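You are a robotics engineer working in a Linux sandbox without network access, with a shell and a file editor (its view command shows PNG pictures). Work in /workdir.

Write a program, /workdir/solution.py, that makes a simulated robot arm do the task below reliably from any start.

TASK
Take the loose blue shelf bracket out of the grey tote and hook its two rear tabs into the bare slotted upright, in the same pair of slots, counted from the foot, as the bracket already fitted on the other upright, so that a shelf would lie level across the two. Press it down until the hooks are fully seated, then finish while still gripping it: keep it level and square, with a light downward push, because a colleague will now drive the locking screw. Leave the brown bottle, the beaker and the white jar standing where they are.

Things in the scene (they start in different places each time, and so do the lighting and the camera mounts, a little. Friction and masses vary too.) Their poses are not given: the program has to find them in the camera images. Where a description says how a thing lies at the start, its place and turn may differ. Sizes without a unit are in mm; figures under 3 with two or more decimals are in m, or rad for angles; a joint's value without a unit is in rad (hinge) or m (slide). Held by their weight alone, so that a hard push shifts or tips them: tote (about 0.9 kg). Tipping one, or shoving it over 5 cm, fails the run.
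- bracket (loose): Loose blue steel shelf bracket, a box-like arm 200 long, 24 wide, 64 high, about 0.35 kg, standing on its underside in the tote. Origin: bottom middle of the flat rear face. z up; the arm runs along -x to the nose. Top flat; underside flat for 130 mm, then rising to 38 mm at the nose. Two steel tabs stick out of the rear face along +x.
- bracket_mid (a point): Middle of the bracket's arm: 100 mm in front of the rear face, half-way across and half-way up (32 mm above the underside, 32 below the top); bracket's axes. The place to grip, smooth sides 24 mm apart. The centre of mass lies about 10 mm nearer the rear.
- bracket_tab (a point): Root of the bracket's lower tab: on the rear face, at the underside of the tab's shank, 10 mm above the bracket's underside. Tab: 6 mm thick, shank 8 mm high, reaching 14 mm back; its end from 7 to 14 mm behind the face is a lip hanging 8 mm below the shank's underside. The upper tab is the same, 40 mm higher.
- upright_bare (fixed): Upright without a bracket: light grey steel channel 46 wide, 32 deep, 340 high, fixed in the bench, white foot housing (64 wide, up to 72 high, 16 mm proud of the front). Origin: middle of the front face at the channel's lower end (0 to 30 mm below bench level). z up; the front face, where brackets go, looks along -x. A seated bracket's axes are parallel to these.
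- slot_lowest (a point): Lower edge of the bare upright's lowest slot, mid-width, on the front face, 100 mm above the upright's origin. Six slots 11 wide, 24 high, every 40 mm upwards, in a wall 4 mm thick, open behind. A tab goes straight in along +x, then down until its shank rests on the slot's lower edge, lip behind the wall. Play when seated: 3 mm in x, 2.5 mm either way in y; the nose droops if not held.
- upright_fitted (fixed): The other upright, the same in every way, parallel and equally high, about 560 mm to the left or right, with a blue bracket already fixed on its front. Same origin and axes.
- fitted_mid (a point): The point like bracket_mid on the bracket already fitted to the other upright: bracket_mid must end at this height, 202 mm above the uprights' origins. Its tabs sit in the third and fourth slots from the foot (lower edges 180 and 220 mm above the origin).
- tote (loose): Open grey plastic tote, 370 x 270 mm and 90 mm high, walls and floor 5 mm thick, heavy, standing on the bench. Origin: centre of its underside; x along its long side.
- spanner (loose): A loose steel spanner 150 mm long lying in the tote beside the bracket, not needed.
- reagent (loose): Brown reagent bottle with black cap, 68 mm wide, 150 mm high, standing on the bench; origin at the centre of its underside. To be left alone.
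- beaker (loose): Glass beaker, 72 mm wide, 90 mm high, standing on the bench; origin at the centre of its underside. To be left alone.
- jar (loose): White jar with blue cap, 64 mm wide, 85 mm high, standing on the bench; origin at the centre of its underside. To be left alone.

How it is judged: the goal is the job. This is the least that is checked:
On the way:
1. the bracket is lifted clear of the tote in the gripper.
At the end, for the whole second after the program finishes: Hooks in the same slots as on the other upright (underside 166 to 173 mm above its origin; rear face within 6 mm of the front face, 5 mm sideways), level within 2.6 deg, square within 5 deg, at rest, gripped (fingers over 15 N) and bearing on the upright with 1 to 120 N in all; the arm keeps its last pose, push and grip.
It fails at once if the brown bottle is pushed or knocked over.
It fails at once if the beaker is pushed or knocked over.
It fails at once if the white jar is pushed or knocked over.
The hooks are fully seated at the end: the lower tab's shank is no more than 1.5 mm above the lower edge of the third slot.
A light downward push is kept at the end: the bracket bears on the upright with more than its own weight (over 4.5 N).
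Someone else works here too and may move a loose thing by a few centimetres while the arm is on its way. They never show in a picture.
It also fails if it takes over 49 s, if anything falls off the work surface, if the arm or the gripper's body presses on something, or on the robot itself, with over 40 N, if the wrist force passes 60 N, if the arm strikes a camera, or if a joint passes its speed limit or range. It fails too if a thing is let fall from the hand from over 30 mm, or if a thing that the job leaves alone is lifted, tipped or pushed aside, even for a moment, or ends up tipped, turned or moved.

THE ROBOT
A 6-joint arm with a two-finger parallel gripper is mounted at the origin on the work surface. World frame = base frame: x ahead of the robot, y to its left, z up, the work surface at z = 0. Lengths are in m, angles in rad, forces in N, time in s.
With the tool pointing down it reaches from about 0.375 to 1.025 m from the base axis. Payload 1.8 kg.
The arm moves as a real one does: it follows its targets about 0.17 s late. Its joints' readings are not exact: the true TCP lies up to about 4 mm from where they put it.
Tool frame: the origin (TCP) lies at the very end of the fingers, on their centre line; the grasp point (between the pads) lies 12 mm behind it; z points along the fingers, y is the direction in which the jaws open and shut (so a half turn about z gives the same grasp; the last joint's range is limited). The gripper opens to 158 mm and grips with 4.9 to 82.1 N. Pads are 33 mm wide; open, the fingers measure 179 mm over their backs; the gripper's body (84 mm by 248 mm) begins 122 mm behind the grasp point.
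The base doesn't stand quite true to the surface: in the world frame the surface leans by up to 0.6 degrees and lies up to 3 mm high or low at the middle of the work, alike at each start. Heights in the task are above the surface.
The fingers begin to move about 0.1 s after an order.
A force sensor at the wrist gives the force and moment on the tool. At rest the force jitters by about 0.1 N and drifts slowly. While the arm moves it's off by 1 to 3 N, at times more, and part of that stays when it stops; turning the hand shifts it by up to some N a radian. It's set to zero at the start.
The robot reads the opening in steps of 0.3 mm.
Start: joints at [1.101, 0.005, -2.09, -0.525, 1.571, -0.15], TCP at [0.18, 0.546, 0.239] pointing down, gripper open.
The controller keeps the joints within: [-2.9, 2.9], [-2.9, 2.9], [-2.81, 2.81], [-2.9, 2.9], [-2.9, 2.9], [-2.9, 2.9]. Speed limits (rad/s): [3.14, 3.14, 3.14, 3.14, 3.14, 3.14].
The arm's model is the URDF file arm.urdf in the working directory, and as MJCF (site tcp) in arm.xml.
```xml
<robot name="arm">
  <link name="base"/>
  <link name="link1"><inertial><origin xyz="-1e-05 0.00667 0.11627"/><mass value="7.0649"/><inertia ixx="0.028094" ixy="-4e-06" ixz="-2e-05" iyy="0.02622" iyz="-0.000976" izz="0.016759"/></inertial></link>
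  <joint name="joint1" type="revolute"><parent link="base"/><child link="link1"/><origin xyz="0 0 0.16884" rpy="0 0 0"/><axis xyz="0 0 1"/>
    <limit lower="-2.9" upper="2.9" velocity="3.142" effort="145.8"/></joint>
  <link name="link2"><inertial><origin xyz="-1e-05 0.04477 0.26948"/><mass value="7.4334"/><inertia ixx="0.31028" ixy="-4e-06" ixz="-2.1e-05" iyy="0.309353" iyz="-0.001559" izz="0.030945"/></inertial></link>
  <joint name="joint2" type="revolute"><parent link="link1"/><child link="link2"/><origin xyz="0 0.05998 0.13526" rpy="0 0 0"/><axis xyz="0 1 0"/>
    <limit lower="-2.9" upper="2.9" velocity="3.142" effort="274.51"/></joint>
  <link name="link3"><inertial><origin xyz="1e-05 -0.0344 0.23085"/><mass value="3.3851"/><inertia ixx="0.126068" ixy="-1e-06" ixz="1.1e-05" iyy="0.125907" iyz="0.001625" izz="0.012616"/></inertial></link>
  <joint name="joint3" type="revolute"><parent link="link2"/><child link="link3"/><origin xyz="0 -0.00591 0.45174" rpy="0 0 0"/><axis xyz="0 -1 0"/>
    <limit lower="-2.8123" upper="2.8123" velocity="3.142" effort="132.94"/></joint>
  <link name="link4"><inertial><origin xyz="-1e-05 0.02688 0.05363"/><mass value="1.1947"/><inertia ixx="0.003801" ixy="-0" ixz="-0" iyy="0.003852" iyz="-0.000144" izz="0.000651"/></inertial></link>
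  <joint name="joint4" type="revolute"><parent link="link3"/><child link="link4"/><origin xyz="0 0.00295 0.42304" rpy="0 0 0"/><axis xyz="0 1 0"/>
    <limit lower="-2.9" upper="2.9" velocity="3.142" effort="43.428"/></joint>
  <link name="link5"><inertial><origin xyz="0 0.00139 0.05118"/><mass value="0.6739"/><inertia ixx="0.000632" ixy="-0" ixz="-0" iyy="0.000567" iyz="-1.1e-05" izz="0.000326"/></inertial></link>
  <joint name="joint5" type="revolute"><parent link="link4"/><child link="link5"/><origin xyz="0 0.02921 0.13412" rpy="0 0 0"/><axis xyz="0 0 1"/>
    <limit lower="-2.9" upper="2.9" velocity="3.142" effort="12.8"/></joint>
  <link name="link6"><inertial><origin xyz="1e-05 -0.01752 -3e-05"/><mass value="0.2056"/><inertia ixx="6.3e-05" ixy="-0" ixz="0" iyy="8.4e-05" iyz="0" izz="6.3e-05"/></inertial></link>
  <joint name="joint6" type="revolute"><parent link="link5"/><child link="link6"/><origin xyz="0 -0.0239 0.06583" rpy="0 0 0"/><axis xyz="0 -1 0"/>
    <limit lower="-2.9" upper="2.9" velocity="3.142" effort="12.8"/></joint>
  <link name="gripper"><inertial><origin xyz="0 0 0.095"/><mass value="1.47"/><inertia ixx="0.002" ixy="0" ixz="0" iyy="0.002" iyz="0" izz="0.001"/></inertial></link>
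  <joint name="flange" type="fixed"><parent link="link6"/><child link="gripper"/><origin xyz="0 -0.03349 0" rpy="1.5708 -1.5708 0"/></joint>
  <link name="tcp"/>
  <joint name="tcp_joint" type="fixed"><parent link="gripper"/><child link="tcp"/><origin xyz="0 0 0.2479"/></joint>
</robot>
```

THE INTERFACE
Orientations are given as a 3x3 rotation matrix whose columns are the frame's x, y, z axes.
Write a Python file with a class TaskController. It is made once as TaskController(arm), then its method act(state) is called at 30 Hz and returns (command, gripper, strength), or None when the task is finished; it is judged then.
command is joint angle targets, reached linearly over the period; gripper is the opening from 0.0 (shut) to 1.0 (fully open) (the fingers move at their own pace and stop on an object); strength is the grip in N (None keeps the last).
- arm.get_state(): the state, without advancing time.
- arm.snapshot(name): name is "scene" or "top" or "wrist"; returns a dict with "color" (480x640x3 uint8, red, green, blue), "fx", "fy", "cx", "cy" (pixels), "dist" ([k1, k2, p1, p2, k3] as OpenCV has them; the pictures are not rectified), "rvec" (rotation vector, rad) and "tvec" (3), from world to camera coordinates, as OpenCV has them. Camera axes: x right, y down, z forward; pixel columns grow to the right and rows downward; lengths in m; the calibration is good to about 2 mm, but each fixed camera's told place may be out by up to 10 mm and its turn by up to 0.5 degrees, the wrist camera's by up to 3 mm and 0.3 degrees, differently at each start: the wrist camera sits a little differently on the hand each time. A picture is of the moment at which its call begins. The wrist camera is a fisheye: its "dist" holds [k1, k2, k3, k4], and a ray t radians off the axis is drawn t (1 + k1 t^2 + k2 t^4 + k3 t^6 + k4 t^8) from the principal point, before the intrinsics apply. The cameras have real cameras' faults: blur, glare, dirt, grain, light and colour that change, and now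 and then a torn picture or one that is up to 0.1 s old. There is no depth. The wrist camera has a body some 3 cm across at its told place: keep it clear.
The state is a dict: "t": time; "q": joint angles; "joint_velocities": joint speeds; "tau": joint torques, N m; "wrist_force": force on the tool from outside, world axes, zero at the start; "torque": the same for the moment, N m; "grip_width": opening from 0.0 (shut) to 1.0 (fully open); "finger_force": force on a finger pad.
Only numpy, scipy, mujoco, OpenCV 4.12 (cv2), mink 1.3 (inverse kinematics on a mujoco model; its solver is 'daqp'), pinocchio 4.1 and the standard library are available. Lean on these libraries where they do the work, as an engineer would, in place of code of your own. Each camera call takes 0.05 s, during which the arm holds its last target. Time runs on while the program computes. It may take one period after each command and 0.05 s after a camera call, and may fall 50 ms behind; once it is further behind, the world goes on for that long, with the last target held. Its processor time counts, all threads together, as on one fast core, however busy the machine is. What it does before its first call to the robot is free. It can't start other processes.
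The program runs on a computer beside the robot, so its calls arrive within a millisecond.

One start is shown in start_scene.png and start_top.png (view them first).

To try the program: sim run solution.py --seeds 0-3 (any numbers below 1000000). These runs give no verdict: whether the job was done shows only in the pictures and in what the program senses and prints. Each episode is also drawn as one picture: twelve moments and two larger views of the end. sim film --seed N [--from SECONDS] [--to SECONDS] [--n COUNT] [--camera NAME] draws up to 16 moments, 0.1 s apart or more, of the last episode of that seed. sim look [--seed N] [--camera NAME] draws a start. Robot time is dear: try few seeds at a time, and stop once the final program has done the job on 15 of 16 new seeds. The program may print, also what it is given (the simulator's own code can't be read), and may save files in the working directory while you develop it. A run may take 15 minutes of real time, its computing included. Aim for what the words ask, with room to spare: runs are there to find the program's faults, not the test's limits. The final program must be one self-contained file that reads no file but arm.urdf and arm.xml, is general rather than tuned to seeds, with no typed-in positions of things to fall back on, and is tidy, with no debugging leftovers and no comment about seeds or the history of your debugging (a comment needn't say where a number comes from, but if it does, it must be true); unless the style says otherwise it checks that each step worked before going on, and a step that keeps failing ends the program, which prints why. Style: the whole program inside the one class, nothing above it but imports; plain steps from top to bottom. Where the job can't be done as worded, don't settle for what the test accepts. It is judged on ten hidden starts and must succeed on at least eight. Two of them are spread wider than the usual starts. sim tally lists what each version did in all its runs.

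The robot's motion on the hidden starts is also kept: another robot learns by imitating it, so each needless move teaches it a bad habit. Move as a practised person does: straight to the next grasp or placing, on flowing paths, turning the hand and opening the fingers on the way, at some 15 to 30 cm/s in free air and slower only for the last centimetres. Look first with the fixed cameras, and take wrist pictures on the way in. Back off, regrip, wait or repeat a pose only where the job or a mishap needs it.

```bash
cd /workdir; ls -la; cat arm.xml; sim --help; nproc
```

View /workdir/start_scene.png

View /workdir/start_top.png

```text
total 720
drwxr-xr-x  3 agent agent   4096 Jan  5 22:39 .
drwxr-xr-x 23 root  root    4096 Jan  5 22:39 ..
-rw-r--r--  1 agent agent   3046 Jan  1  1970 arm.urdf
-rw-r--r--  1 agent agent   2087 Jan  1  1970 arm.xml
drwxr-xr-x  2 agent agent   4096 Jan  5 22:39 pics
-rw-r--r--  1 agent agent 371609 Jan  1  1970 start_scene.png
-rw-r--r--  1 agent agent 343764 Jan  1  1970 start_top.png
<mujoco model="arm">
  <compiler angle="radian" eulerseq="XYZ"/>
  <worldbody>
    <body name="link1" pos="0 0 0.16884" euler="0 0 0">
      <joint name="joint1" axis="0 0 1" range="-2.9 2.9" armature="2.21"/>
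      <inertial pos="-1e-05 0.00667 0.11627" mass="7.0649" fullinertia="0.028094 0.02622 0.016759 -4e-06 -2e-05 -0.000976"/>
      <body name="link2" pos="0 0.05998 0.13526" euler="0 0 0">
        <joint name="joint2" axis="0 1 0" range="-2.9 2.9" armature="5.34"/>
        <inertial pos="-1e-05 0.04477 0.26948" mass="7.4334" fullinertia="0.31028 0.309353 0.030945 -4e-06 -2.1e-05 -0.001559"/>
        <body name="link3" pos="0 -0.00591 0.45174" euler="0 0 0">
          <joint name="joint3" axis="0 -1 0" range="-2.8123 2.8123" armature="1.81"/>
          <inertial pos="1e-05 -0.0344 0.23085" mass="3.3851" fullinertia="0.126068 0.125907 0.012616 -1e-06 1.1e-05 0.001625"/>
          <body name="link4" pos="0 0.00295 0.42304" euler="0 0 0">
            <joint name="joint4" axis="0 1 0" range="-2.9 2.9" armature="0.324"/>
            <inertial pos="-1e-05 0.02688 0.05363" mass="1.1947" fullinertia="0.003801 0.003852 0.000651 -0 -0 -0.000144"/>
            <body name="link5" pos="0 0.02921 0.13412" euler="0 0 0">
              <joint name="joint5" axis="0 0 1" range="-2.9 2.9" armature="0.0776"/>
              <inertial pos="0 0.00139 0.05118" mass="0.6739" fullinertia="0.000632 0.000567 0.000326 -0 -0 -1.1e-05"/>
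              <body name="link6" pos="0 -0.0239 0.06583" euler="0 0 0">
                <joint name="joint6" axis="0 -1 0" range="-2.9 2.9" armature="0.0645"/>
                <inertial pos="1e-05 -0.01752 -3e-05" mass="0.2056" fullinertia="6.3e-05 8.4e-05 6.3e-05 -0 0 0"/>
                <body name="gripper" pos="0 -0.03349 0" euler="1.5708 -1.5708 0">
                  <inertial pos="0 0 0.095" mass="1.47" diaginertia="0.002 0.002 0.001"/>
                  <site name="tcp" pos="0 0 0.2479"/>
                </body>
              </body>
            </body>
          </body>
        </body>
      </body>
    </body>
  </worldbody>
</mujoco>usage: sim [-h] {run,look,film,tally} ...

positional arguments:
  {run,look,film,tally}

options:
  -h, --help            show this help message and exit
4
```

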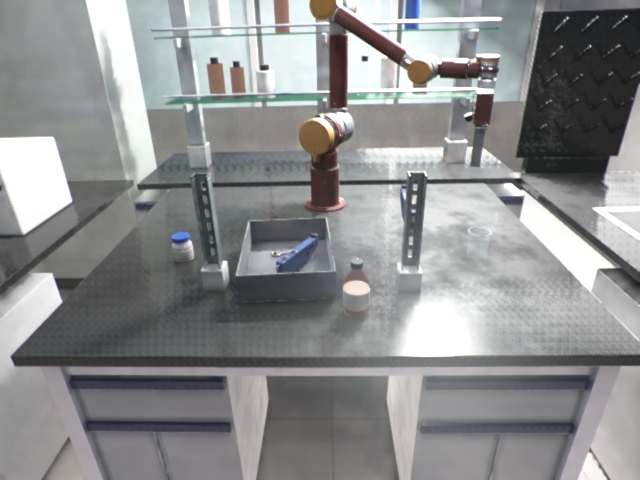

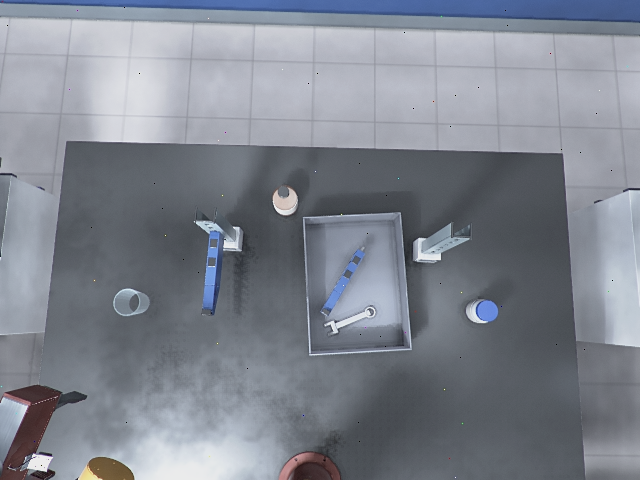

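```bash
cd /workdir; for c in run look film tally; do sim $c --help; done; ls pics; sim look --seed 1; sim look --seed 1 --camera wrist; python3 -c "import matplotlib; print('mpl')"; python3 --version
```

```text
usage: sim run [-h] [--seeds SEEDS] [--film] program

positional arguments:
  program

options:
  -h, --help     show this help message and exit
  --seeds SEEDS
  --film
usage: sim look [-h] [--seed SEED] [--camera CAMERA]

options:
  -h, --help       show this help message and exit
  --seed SEED
  --camera CAMERA
usage: sim film [-h] [--seed SEED] [--from START] [--to STOP] [--n N]
                [--camera CAMERA]

options:
  -h, --help       show this help message and exit
  --seed SEED
  --from START
  --to STOP
  --n N
  --camera CAMERA
usage: sim tally [-h] [program]

positional arguments:
  program

options:
  -h, --help  show this help message and exit
picture: /workdir/pics/look_1.png
picture: /workdir/pics/look_2.png
Python 3.13.15
Traceback (most recent call last):
  File "<string>", line 1, in <module>
    import matplotlib; print('mpl')
    ^^^^^^^^^^^^^^^^^
ModuleNotFoundError: No module named 'matplotlib'
```

```bash
cd /workdir; for s in 2 3 4 5 6 7; do sim look --seed $s --camera top; done; python3 -c "
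import cv2,numpy as np
I=[cv2.imread(f'pics/look_{i}.png') for i in range(1,9)]
print([i.shape for i in I])
cv2.imwrite('m.png',np.vstack([np.hstack(I[2:5]),np.hstack(I[5:8])]))"
```

View /workdir/m.png

View /workdir/pics/look_2.png

View /workdir/pics/look_1.png

```text
picture: /workdir/pics/look_3.png
picture: /workdir/pics/look_4.png
picture: /workdir/pics/look_5.png
picture: /workdir/pics/look_6.png
picture: /workdir/pics/look_7.png
picture: /workdir/pics/look_8.png
[(480, 640, 3), (480, 640, 3), (480, 640, 3), (480, 640, 3), (480, 640, 3), (480, 640, 3), (480, 640, 3), (480, 640, 3)]
```

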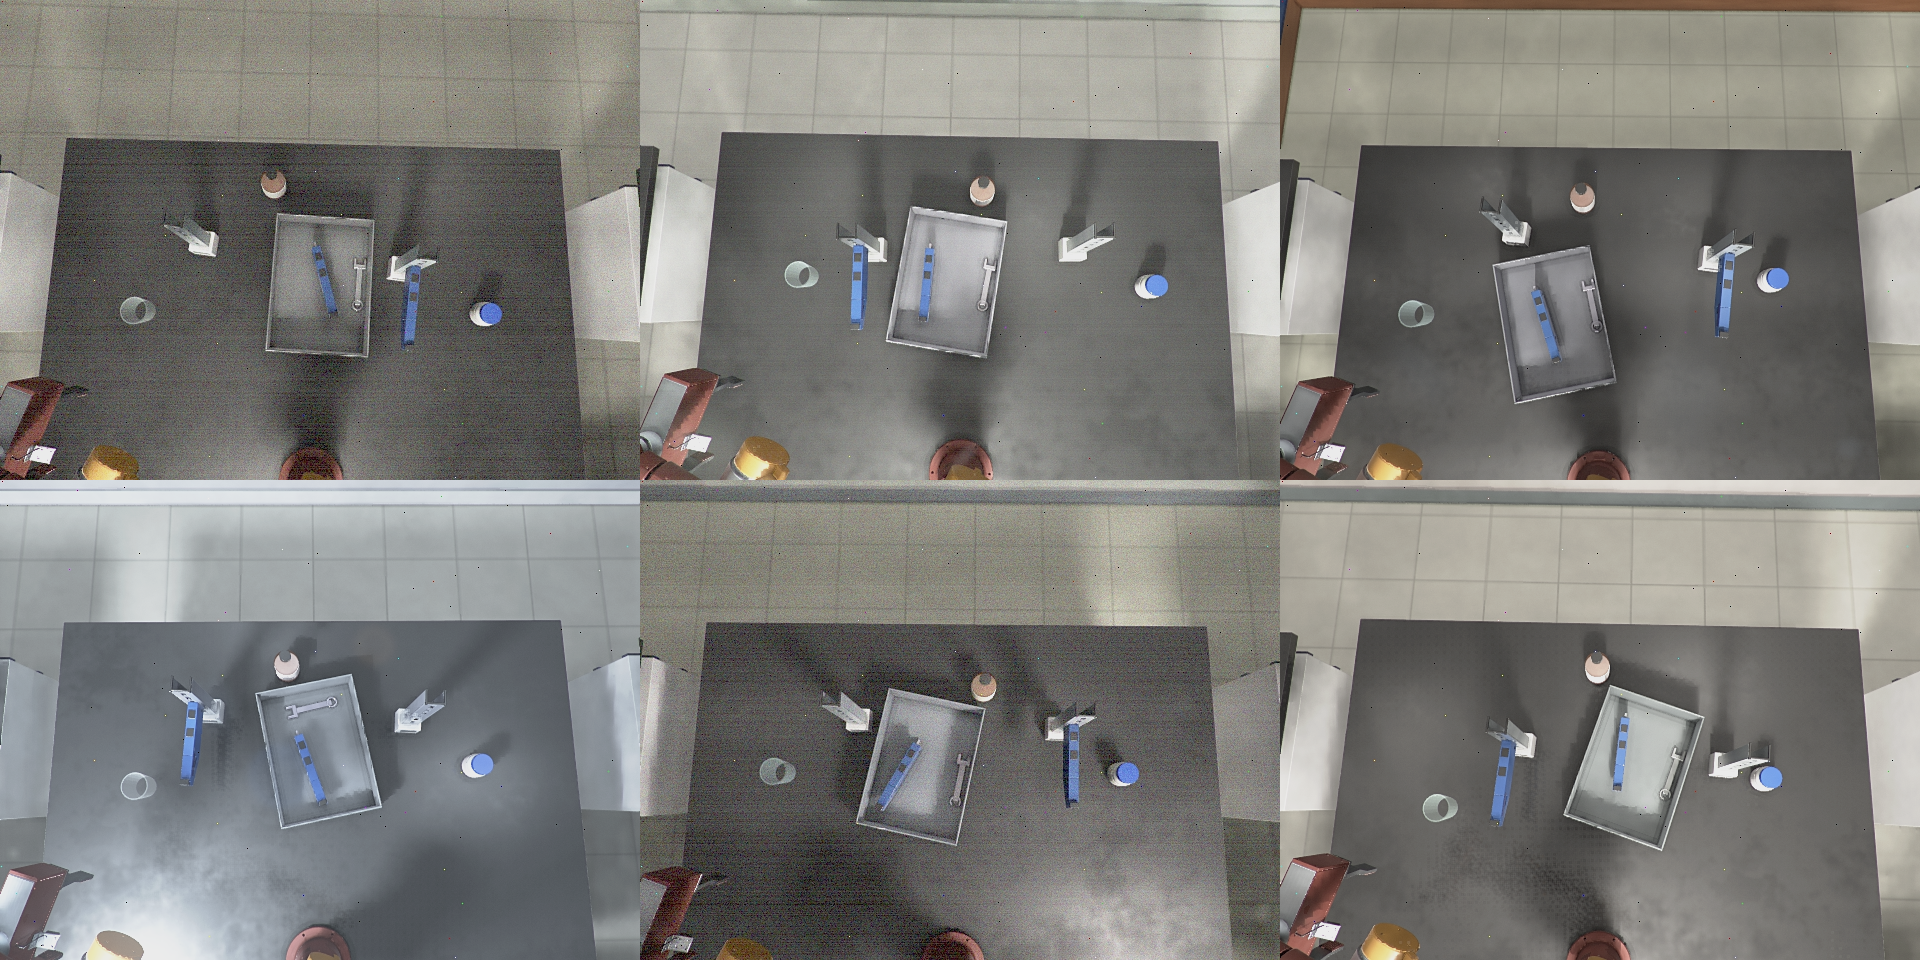

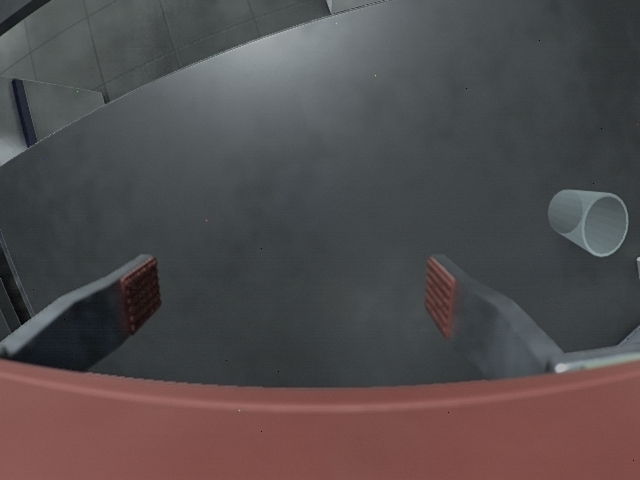

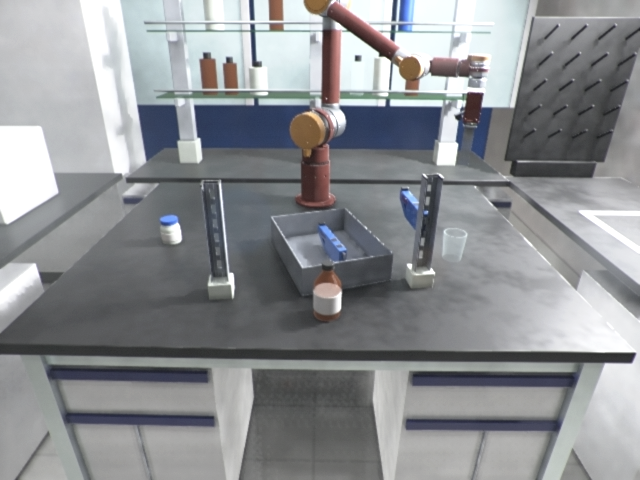

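```bash
cd /workdir; mkdir -p data; cat > probe0.py <<'E'
import numpy as np, pickle, time, os
class TaskController:
    def __init__(s, arm): s.arm=arm
    def act(s, st):
        d={'st':st}
        for n in ('top','scene','wrist'): d[n]=s.arm.snapshot(n)
        d['top2']=s.arm.snapshot('top'); d['scene2']=s.arm.snapshot('scene')
        tag='%d'%(abs(d['top']['tvec'][0])*1e7)
        pickle.dump(d,open(f'/workdir/data/s_{tag}.pkl','wb'))
        print(tag)
        return None
E
time sim run probe0.py --seeds 0-3; ls data; cat > t.py <<'E'
import pickle,glob,numpy as np,cv2,mujoco
np.set_printoptions(precision=4,suppress=True)
m=mujoco.MjModel.from_xml_path('arm.xml');D=mujoco.MjData(m)
for f in glob.glob('data/s_*'):
    d=pickle.load(open(f,'rb')); print(f,d['st'])
    D.qpos[:]=d['st']['q'];mujoco.mj_kinematics(m,D);p=D.site_xpos[0];Rt=D.site_xmat[0].reshape(3,3)
    for n in('top','scene','wrist'):
        c=d[n];R=cv2.Rodrigues(np.array(c['rvec']))[0];C=-R.T@c['tvec']
        print(n,c['fx'],c['fy'],c['cx'],c['cy'],c['dist'],C,R[2])
    print(Rt.T@(C-p));print(Rt.T@R.T)
print(p,Rt)
E
python3 t.py
```

```text
seed 0: ran (1.55 s)
  peaks (forces smoothed over 0.04 s; joint_speed as a share of its limit): {'wrist_N': 0.74, 'joint_speed': 0.0}
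  printed:
    74244
seed 1: ran (1.55 s)
  peaks (forces smoothed over 0.04 s; joint_speed as a share of its limit): {'wrist_N': 0.74, 'joint_speed': 0.0}
  printed:
    194275
seed 2: ran (1.55 s)
  peaks (forces smoothed over 0.04 s; joint_speed as a share of its limit): {'wrist_N': 0.74, 'joint_speed': 0.0}
  printed:
    224786
seed 3: ran (1.55 s)
  peaks (forces smoothed over 0.04 s; joint_speed as a share of its limit): {'wrist_N': 0.74, 'joint_speed': 0.0}
  printed:
    45032
4 run
s_194275.pkl
s_224786.pkl
s_45032.pkl
s_74244.pkl
data/s_45032.pkl {'t': 0.0, 'q': array([ 1.1015,  0.0056, -2.0997, -0.5187,  1.5709, -0.1505]), 'joint_velocities': array([-0.0051,  0.0075, -0.0067,  0.0051, -0.0056,  0.    ]), 'tau': array([  0.2024, -38.8462,  23.5874,  -5.333 ,   0.0086,  -0.0007]), 'wrist_force': array([0., 0., 0.]), 'torque': array([-0.007 ,  0.0011,  0.0053]), 'finger_force': 0.0, 'grip_width': 1.0002533569799847}
top 459.1333333333333 459.1333333333333 319.5 239.5 [-0.  0.  0.  0.  0.] [0.4286 0.0033 1.3222] [ 0.1531  0.0053 -0.9882]
scene 434.11 433.57 315.58 241.48 [-0.0552  0.0623 -0.0002  0.0015 -0.0211] [1.7389 0.0361 0.6774] [-0.8861 -0.0388 -0.4619]
wrist 419.3 419.0 319.5 239.5 [-0.012  0.     0.     0.   ] [0.2179 0.6071 0.4578] [-0.0737 -0.2176 -0.9732]
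[ 0.073   0.0171 -0.2271]
[[ 0.0008 -0.9767 -0.2146]
 [ 1.      0.0007  0.0006]
 [-0.0004 -0.2146  0.9767]]
data/s_194275.pkl {'t': 0.0, 'q': array([ 1.1015,  0.0056, -2.0997, -0.5187,  1.5708, -0.1505]), 'joint_velocities': array([-0.0049,  0.0073, -0.0072,  0.0048, -0.0049,  0.0008]), 'tau': array([  0.2094, -38.8305,  23.5924,  -5.3393,   0.0122,   0.0064]), 'wrist_force': array([0., 0., 0.]), 'torque': array([0.0089, 0.0059, 0.0033]), 'finger_force': 0.0, 'grip_width': 1.0002533569799847}
top 459.1333333333333 459.1333333333333 319.5 239.5 [-0.  0.  0.  0.  0.] [0.4012 0.0047 1.3121] [ 0.1862  0.0014 -0.9825]
scene 434.11 433.57 315.58 241.48 [-0.0552  0.0623 -0.0002  0.0015 -0.0211] [1.7251 0.0209 0.6518] [-0.8951 -0.0092 -0.4457]
wrist 419.3 419.0 319.5 239.5 [-0.012  0.     0.     0.   ] [0.2179 0.6071 0.4578] [-0.0737 -0.2176 -0.9732]
[ 0.073   0.0171 -0.2271]
[[ 0.0008 -0.9767 -0.2146]
 [ 1.      0.0007  0.0006]
 [-0.0004 -0.2146  0.9767]]
data/s_224786.pkl {'t': 0.0, 'q': array([ 1.1015,  0.0056, -2.0997, -0.5187,  1.5708, -0.1505]), 'joint_velocities': array([-0.005 ,  0.0069, -0.0063,  0.005 , -0.0052, -0.0001]), 'tau': array([  0.208 , -38.8364,  23.5889,  -5.3404,   0.0055,  -0.0046]), 'wrist_force': array([0., 0., 0.]), 'torque': array([-0.0001,  0.0013,  0.001 ]), 'finger_force': 0.0, 'grip_width': 1.0002533569799847}
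top 459.1333333333333 459.1333333333333 319.5 239.5 [-0.  0.  0.  0.  0.] [0.4161 0.0198 1.322 ] [ 0.1837 -0.0248 -0.9827]
scene 434.11 433.57 315.58 241.48 [-0.0552  0.0623 -0.0002  0.0015 -0.0211] [1.7384 0.0506 0.6758] [-0.8871 -0.0486 -0.4589]
wrist 419.3 419.0 319.5 239.5 [-0.012  0.     0.     0.   ] [0.2179 0.6071 0.4578] [-0.0737 -0.2176 -0.9732]
[ 0.073   0.0171 -0.2271]
[[ 0.0008 -0.9767 -0.2146]
 [ 1.      0.0007  0.0006]
 [-0.0004 -0.2146  0.9767]]
data/s_74244.pkl {'t': 0.0, 'q': array([ 1.1014,  0.0056, -2.0997, -0.5187,  1.5708, -0.1505]), 'joint_velocities': array([-0.0045,  0.007 , -0.0073,  0.0045, -0.006 ,  0.0003]), 'tau': array([  0.208 , -38.8218,  23.5891,  -5.3403,   0.0049,   0.0029]), 'wrist_force': array([0., 0., 0.]), 'torque': array([-0.0001, -0.0008,  0.0005]), 'finger_force': 0.0, 'grip_width': 1.0002533569799847}
top 459.1333333333333 459.1333333333333 319.5 239.5 [-0.  0.  0.  0.  0.] [ 0.4238 -0.0074  1.2944] [ 0.1779 -0.0051 -0.984 ]
scene 434.11 433.57 315.58 241.48 [-0.0552  0.0623 -0.0002  0.0015 -0.0211] [1.7203 0.0413 0.6939] [-0.8858 -0.0304 -0.463 ]
wrist 419.3 419.0 319.5 239.5 [-0.012  0.     0.     0.   ] [0.2179 0.6071 0.4578] [-0.0737 -0.2176 -0.9732]
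[ 0.073   0.0171 -0.227 ]
[[ 0.0008 -0.9767 -0.2146]
 [ 1.      0.0007  0.0006]
 [-0.0004 -0.2146  0.9767]]
[0.1771 0.5399 0.2319] [[ 0.3134  0.9496 -0.0072]
 [ 0.9495 -0.3135 -0.014 ]
 [-0.0156 -0.0024 -0.9999]]

real	0m5.027s
user	0m0.032s
sys	0m0.011s
```

```bash
cd /workdir; mv data/s_74244.pkl data/f0.pkl; mv data/s_194275.pkl data/f1.pkl; mv data/s_224786.pkl data/f2.pkl; mv data/s_45032.pkl data/f3.pkl
cat > t.py <<'E'
import pickle,numpy as np,cv2
R=[]
for i in range(4):
    d=pickle.load(open(f'data/f{i}.pkl','rb'))
    a=d['top']['color'][190:360,150:490];b=d['scene']['color'][150:320,150:490]
    R.append(cv2.resize(np.hstack([a,b]),None,fx=3,fy=3,interpolation=cv2.INTER_CUBIC))
cv2.imwrite('m.png',np.vstack(R)[...,::-1])
E
python3 t.py
```

View /workdir/m.png

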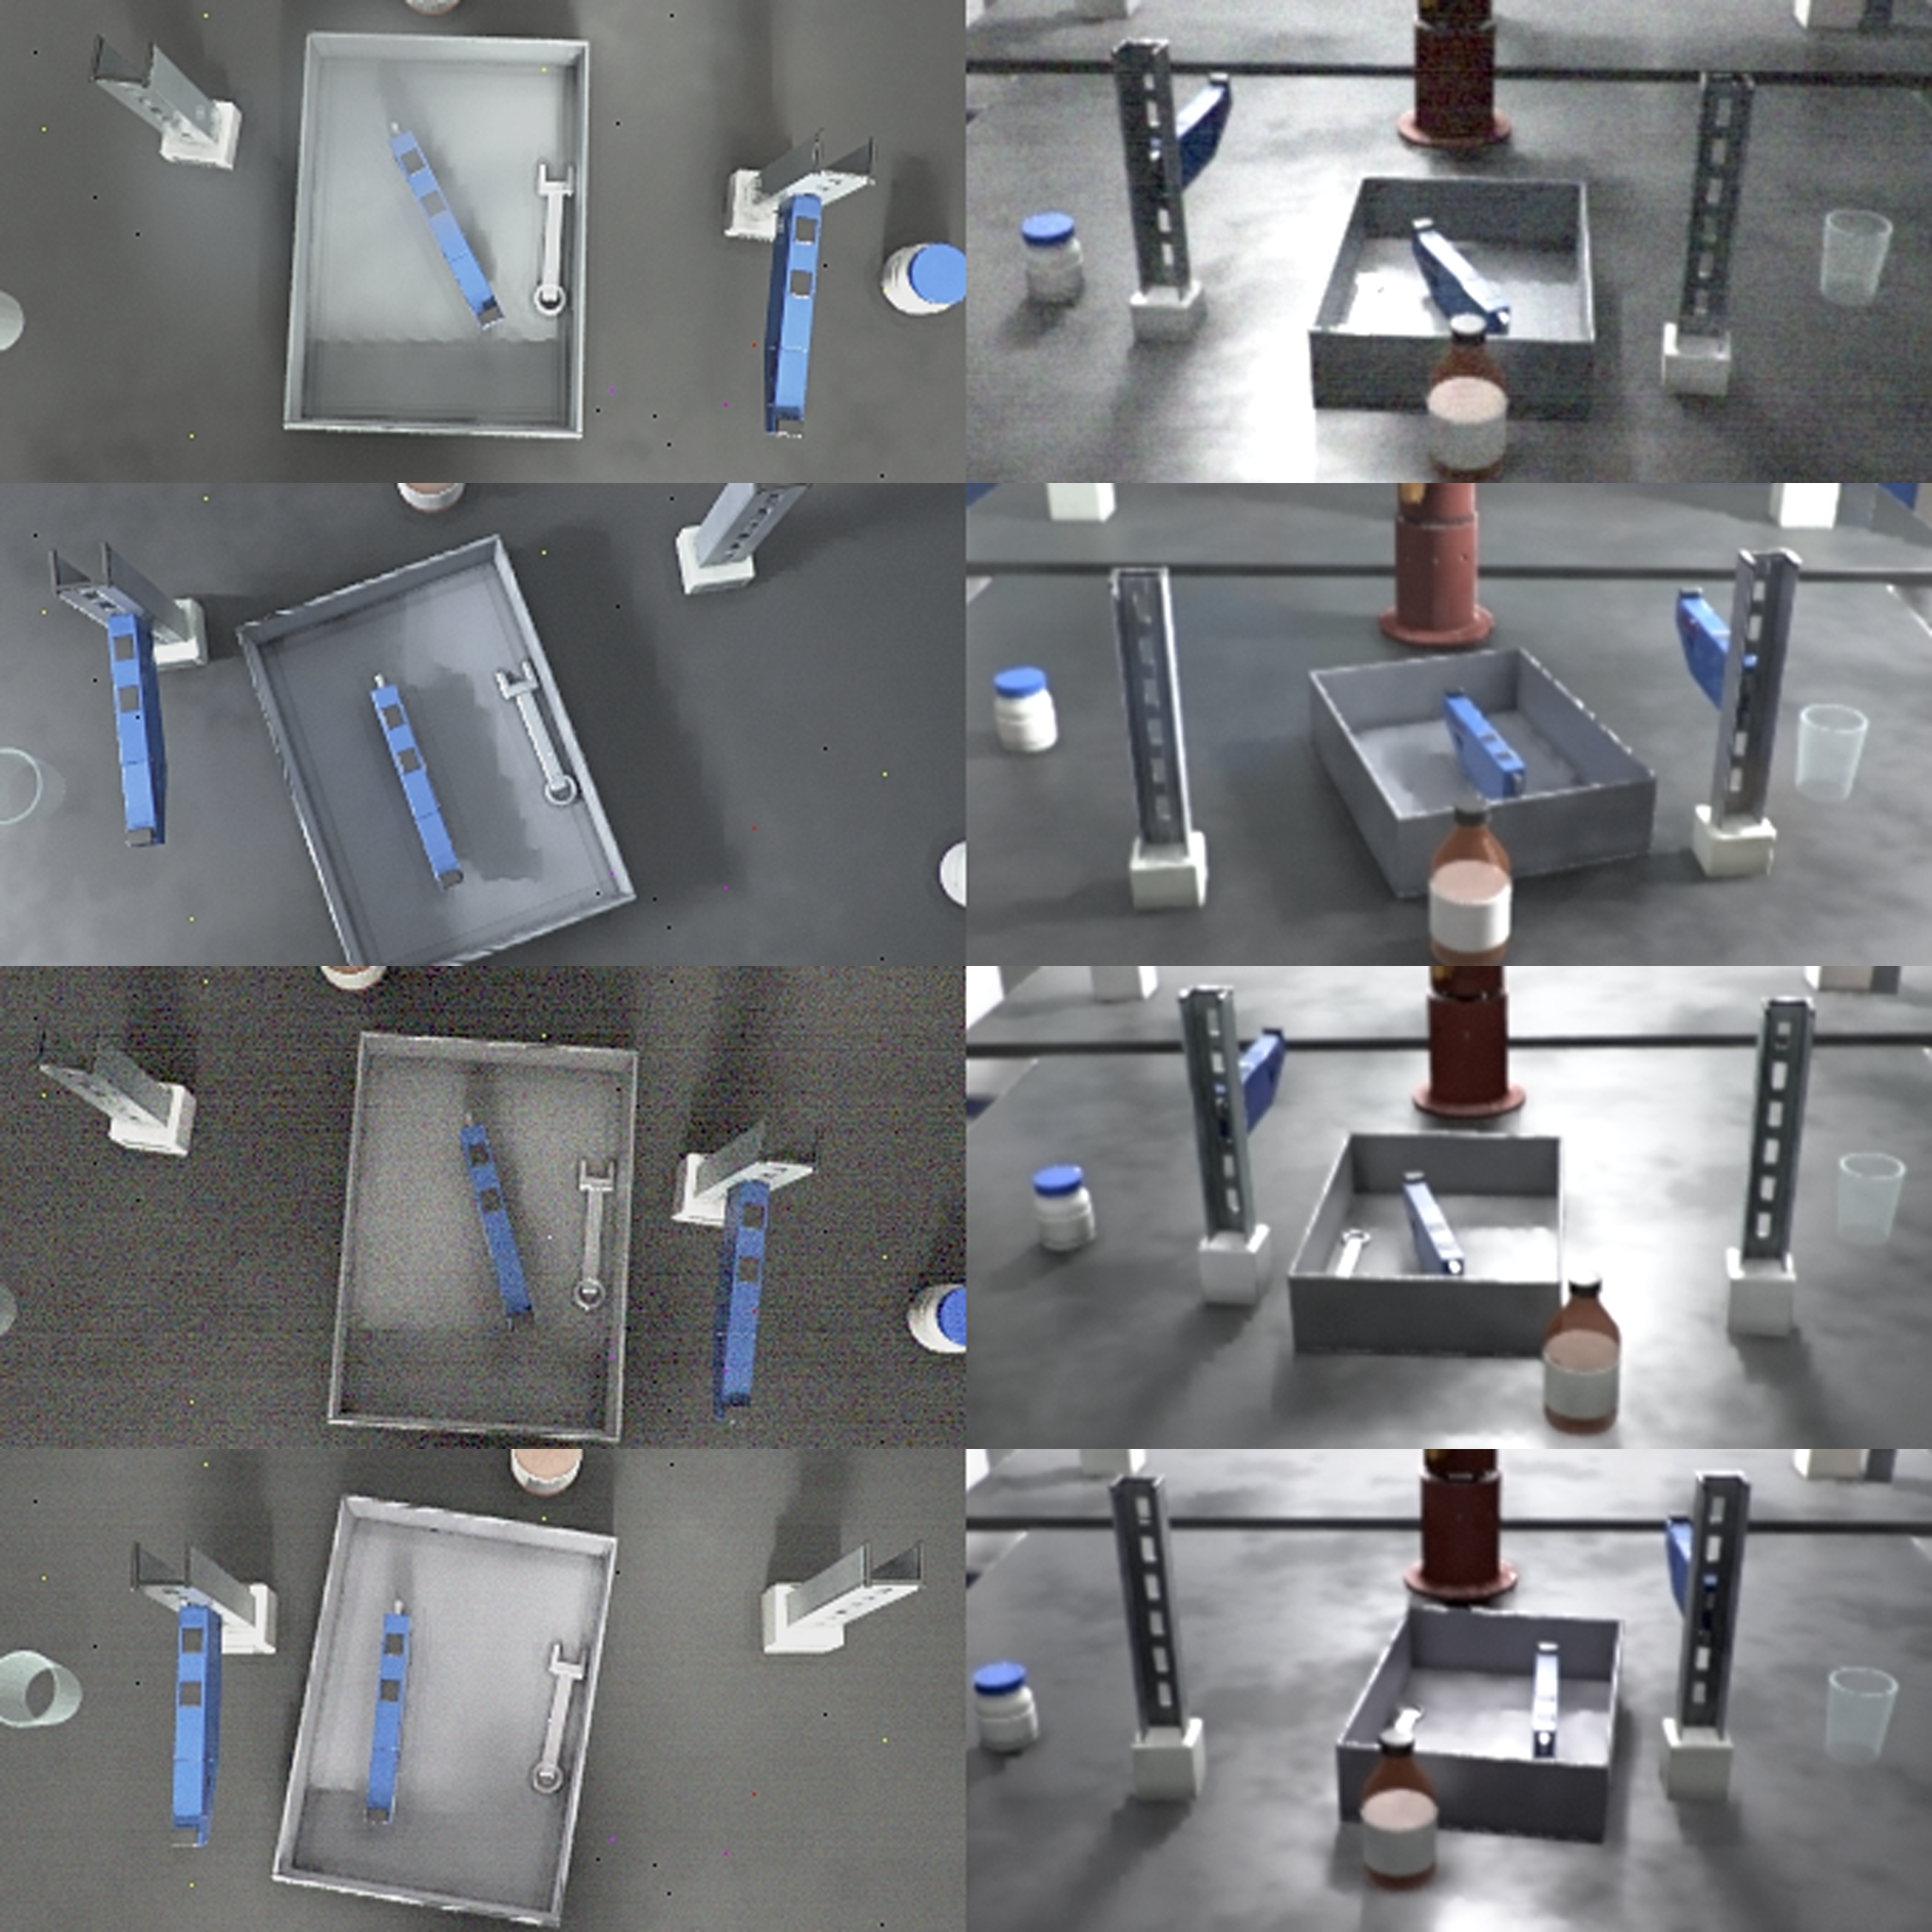

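```bash
cd /workdir; cat > probe1.py <<'E'
import numpy as np, pickle, cv2, mujoco
from scipy.spatial.transform import Rotation as Rot
def back(c,uv,z):
    K=np.array([[c['fx'],0,c['cx']],[0,c['fy'],c['cy']],[0,0,1]]);d=np.array(c['dist'],float)
    uv=np.array(uv,float).reshape(-1,1,2)
    n=(cv2.fisheye.undistortPoints(uv,K,d) if len(d)==4 else cv2.undistortPoints(uv,K,d)).reshape(-1,2)
    R=cv2.Rodrigues(np.array(c['rvec']))[0];C=-R.T@c['tvec'];r=np.c_[n,np.ones(len(n))]@R
    return C+r*((z-C[2])/r[:,2])[:,None]
def blobs(c):
    f=cv2.GaussianBlur(c['color'],(0,0),1.).astype(np.float32)
    b=(f[...,2]-f[...,0])/(f[...,2]+f[...,0]+20)
    m=cv2.morphologyEx((b>.17).astype(np.uint8),cv2.MORPH_CLOSE,np.ones((9,9),np.uint8))
    n,L,S,_=cv2.connectedComponentsWithStats(m)
    return [np.argwhere(L==i)[:,::-1] for i in range(1,n) if S[i,4]>200]
def axis(P):
    P=P[:,:2];c=P.mean(0);u=np.linalg.svd(P-c,full_matrices=False)[2][0];u=u*np.sign(u[0]);s=(P-c)@u
    return c+u*s.max(),np.arctan2(u[1],u[0]),np.ptp(s)
class TaskController:
    def __init__(s, arm):
        s.arm=arm;s.m=mujoco.MjModel.from_xml_path('arm.xml');s.d=mujoco.MjData(s.m);s.g=s.run();s.log=[];s.pics=[];s.w=1.
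    def fk(s,q):
        s.d.qpos[:]=q;mujoco.mj_kinematics(s.m,s.d);mujoco.mj_comPos(s.m,s.d);return s.d.site_xpos[0].copy(),s.d.site_xmat[0].reshape(3,3).copy()
    def ik(s,p,yaw):
        R=Rot.from_euler('z',yaw).as_matrix()@np.diag([1,-1,-1.]);q=s.q.copy();J=np.zeros((6,6))
        for i in range(5):
            a,A=s.fk(q);mujoco.mj_jacSite(s.m,s.d,J[:3],J[3:],0)
            q+=np.linalg.solve(J,np.r_[p-a,Rot.from_matrix(R@A.T).as_rotvec()])
        return q
    def act(s,st):
        s.st=st
        try: next(s.g)
        except StopIteration:
            pickle.dump((s.log,s.pics),open(f'/workdir/data/p_{s.tag}.pkl','wb'));return None
        s.log.append((st,s.q,s.x));return s.q,s.w,80.
    def snap(s,n,l):
        st=s.arm.get_state();c=s.arm.snapshot(n);c['st']=st;c['label']=l;c['name']=n;s.pics.append(c);return c
    def go(s,x,T,l=None):
        x0=s.x.copy();n=int(T*30)
        for i in range(1,n+13):
            u=min(i/n,1);u=u**3*(10-15*u+6*u*u);s.x=x0+(np.array(x)-x0)*u;s.q=s.ik(s.x[:3],s.x[3]);yield
        if l: s.snap('wrist',l)
    def run(s):
        s.q=s.st['q'].copy();p,R=s.fk(s.q);s.x=np.r_[p,np.arctan2(R[1,0],R[0,0])]
        c=s.snap('top','start');s.snap('scene','start');s.snap('wrist','start');s.tag='%d'%(abs(c['tvec'][0])*1e7)
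        B=[b for b in blobs(c) if .15<axis(back(c,b,.069))[2]<.3]
        B.sort(key=lambda b:axis(back(c,b,.069))[2])
        r,yaw,L=axis(back(c,B[0],.069));f,fy,L2=axis(back(c,B[1],.205));print(r,yaw,L,f,fy,L2)
        u=np.array([np.cos(yaw),np.sin(yaw)]);g=r-.1*u
        ux=np.array([np.cos(fy),np.sin(fy)]);uy=np.array([-ux[1],ux[0]]);U=f+.56*uy*np.sign((r-f)@uy);print(U)
        s.w=.5
        yield from s.go([.35,.3,.37,.6],1.5,'way')
        yield from s.go([*g,.33,yaw],1.5,'high')
        yield from s.go([*g,.17,yaw],1.,'hover')
        c=s.pics[-1];b=min(blobs(c),key=lambda b:np.linalg.norm(back(c,b,.069)[:,:2].mean(0)-g))
        r,yaw,L=axis(back(c,b,.069));print(r,yaw,L);u=np.array([np.cos(yaw),np.sin(yaw)]);g=r-.1*u
        yield from s.go([*g,.09,yaw],.7,'low')
        yield from s.go([*g,.025,yaw],.7,'at')
        s.w=0
        yield from s.go(s.x,.7,'grip')
        yield from s.go([*g,.19,yaw],1.,'lift')
        for dd in(.22,.17,.135):
            yield from s.go([*(U-dd*ux),.19,fy],1.4 if dd>.2 else .6,'up%g'%dd)
        s.snap('top','end');s.snap('scene','end')
E
sim run probe1.py --seeds 0-1; cat > t.py <<'E'
import pickle,numpy as np,cv2,glob
for k,f in enumerate(['data/p_74244.pkl','data/p_194275.pkl']):
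    L,P=pickle.load(open(f,'rb'));I=[p['color'] for p in P[3:]]
    cv2.imwrite(f'm{k}.png',np.vstack([np.hstack(I[i:i+3]) for i in range(0,12,3)])[...,::-1])
E
python3 t.py
```

View /workdir/m0.png

View /workdir/m1.png

```text
seed 0: stopped at 0.15 s: the program stopped with an error, or used up its computing time (0.15 s)
  peaks (forces smoothed over 0.04 s; joint_speed as a share of its limit): {'wrist_N': 0.74, 'joint_speed': 0.0}
  printed:
    Traceback (most recent call last):
      File "/workdir/probe1.py", line 31, in act
        try: next(s.g)
             ~~~~^^^^^
      File "/workdir/probe1.py", line 47, in run
        r,yaw,L=axis(back(c,B[0],.069));f,fy,L2=axis(back(c,B[1],.205));print(r,yaw,L,f,fy,L2)
                                                            ~^^^
    IndexError: list index out of range
seed 1: ran (15.75 s)
  peaks (forces smoothed over 0.04 s; joint_speed as a share of its limit): {'wrist_N': 6.08, 'joint_speed': 0.33}
  printed:
    [0.57732655 0.10448945] 0.3297372149547596 0.18598385292910982 [0.62869651 0.31497851] 0.13491730184415143 0.1980598865215946
    [ 0.7040212  -0.23993246]
    [0.5810052  0.09270857] 0.3298398964111685 0.1889057650787891
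seed 1 drawn, picture: /workdir/pics/film_6_1.png
2 run
Traceback (most recent call last):
  File "/workdir/t.py", line 3, in <module>
    L,P=pickle.load(open(f,'rb'));I=[p['color'] for p in P[3:]]
                    ~~~~^^^^^^^^
FileNotFoundError: [Errno 2] No such file or directory: 'data/p_74244.pkl'
```

```text
The path /workdir/m0.png does not exist. Please provide a valid path.
```

```text
The path /workdir/m1.png does not exist. Please provide a valid path.
```

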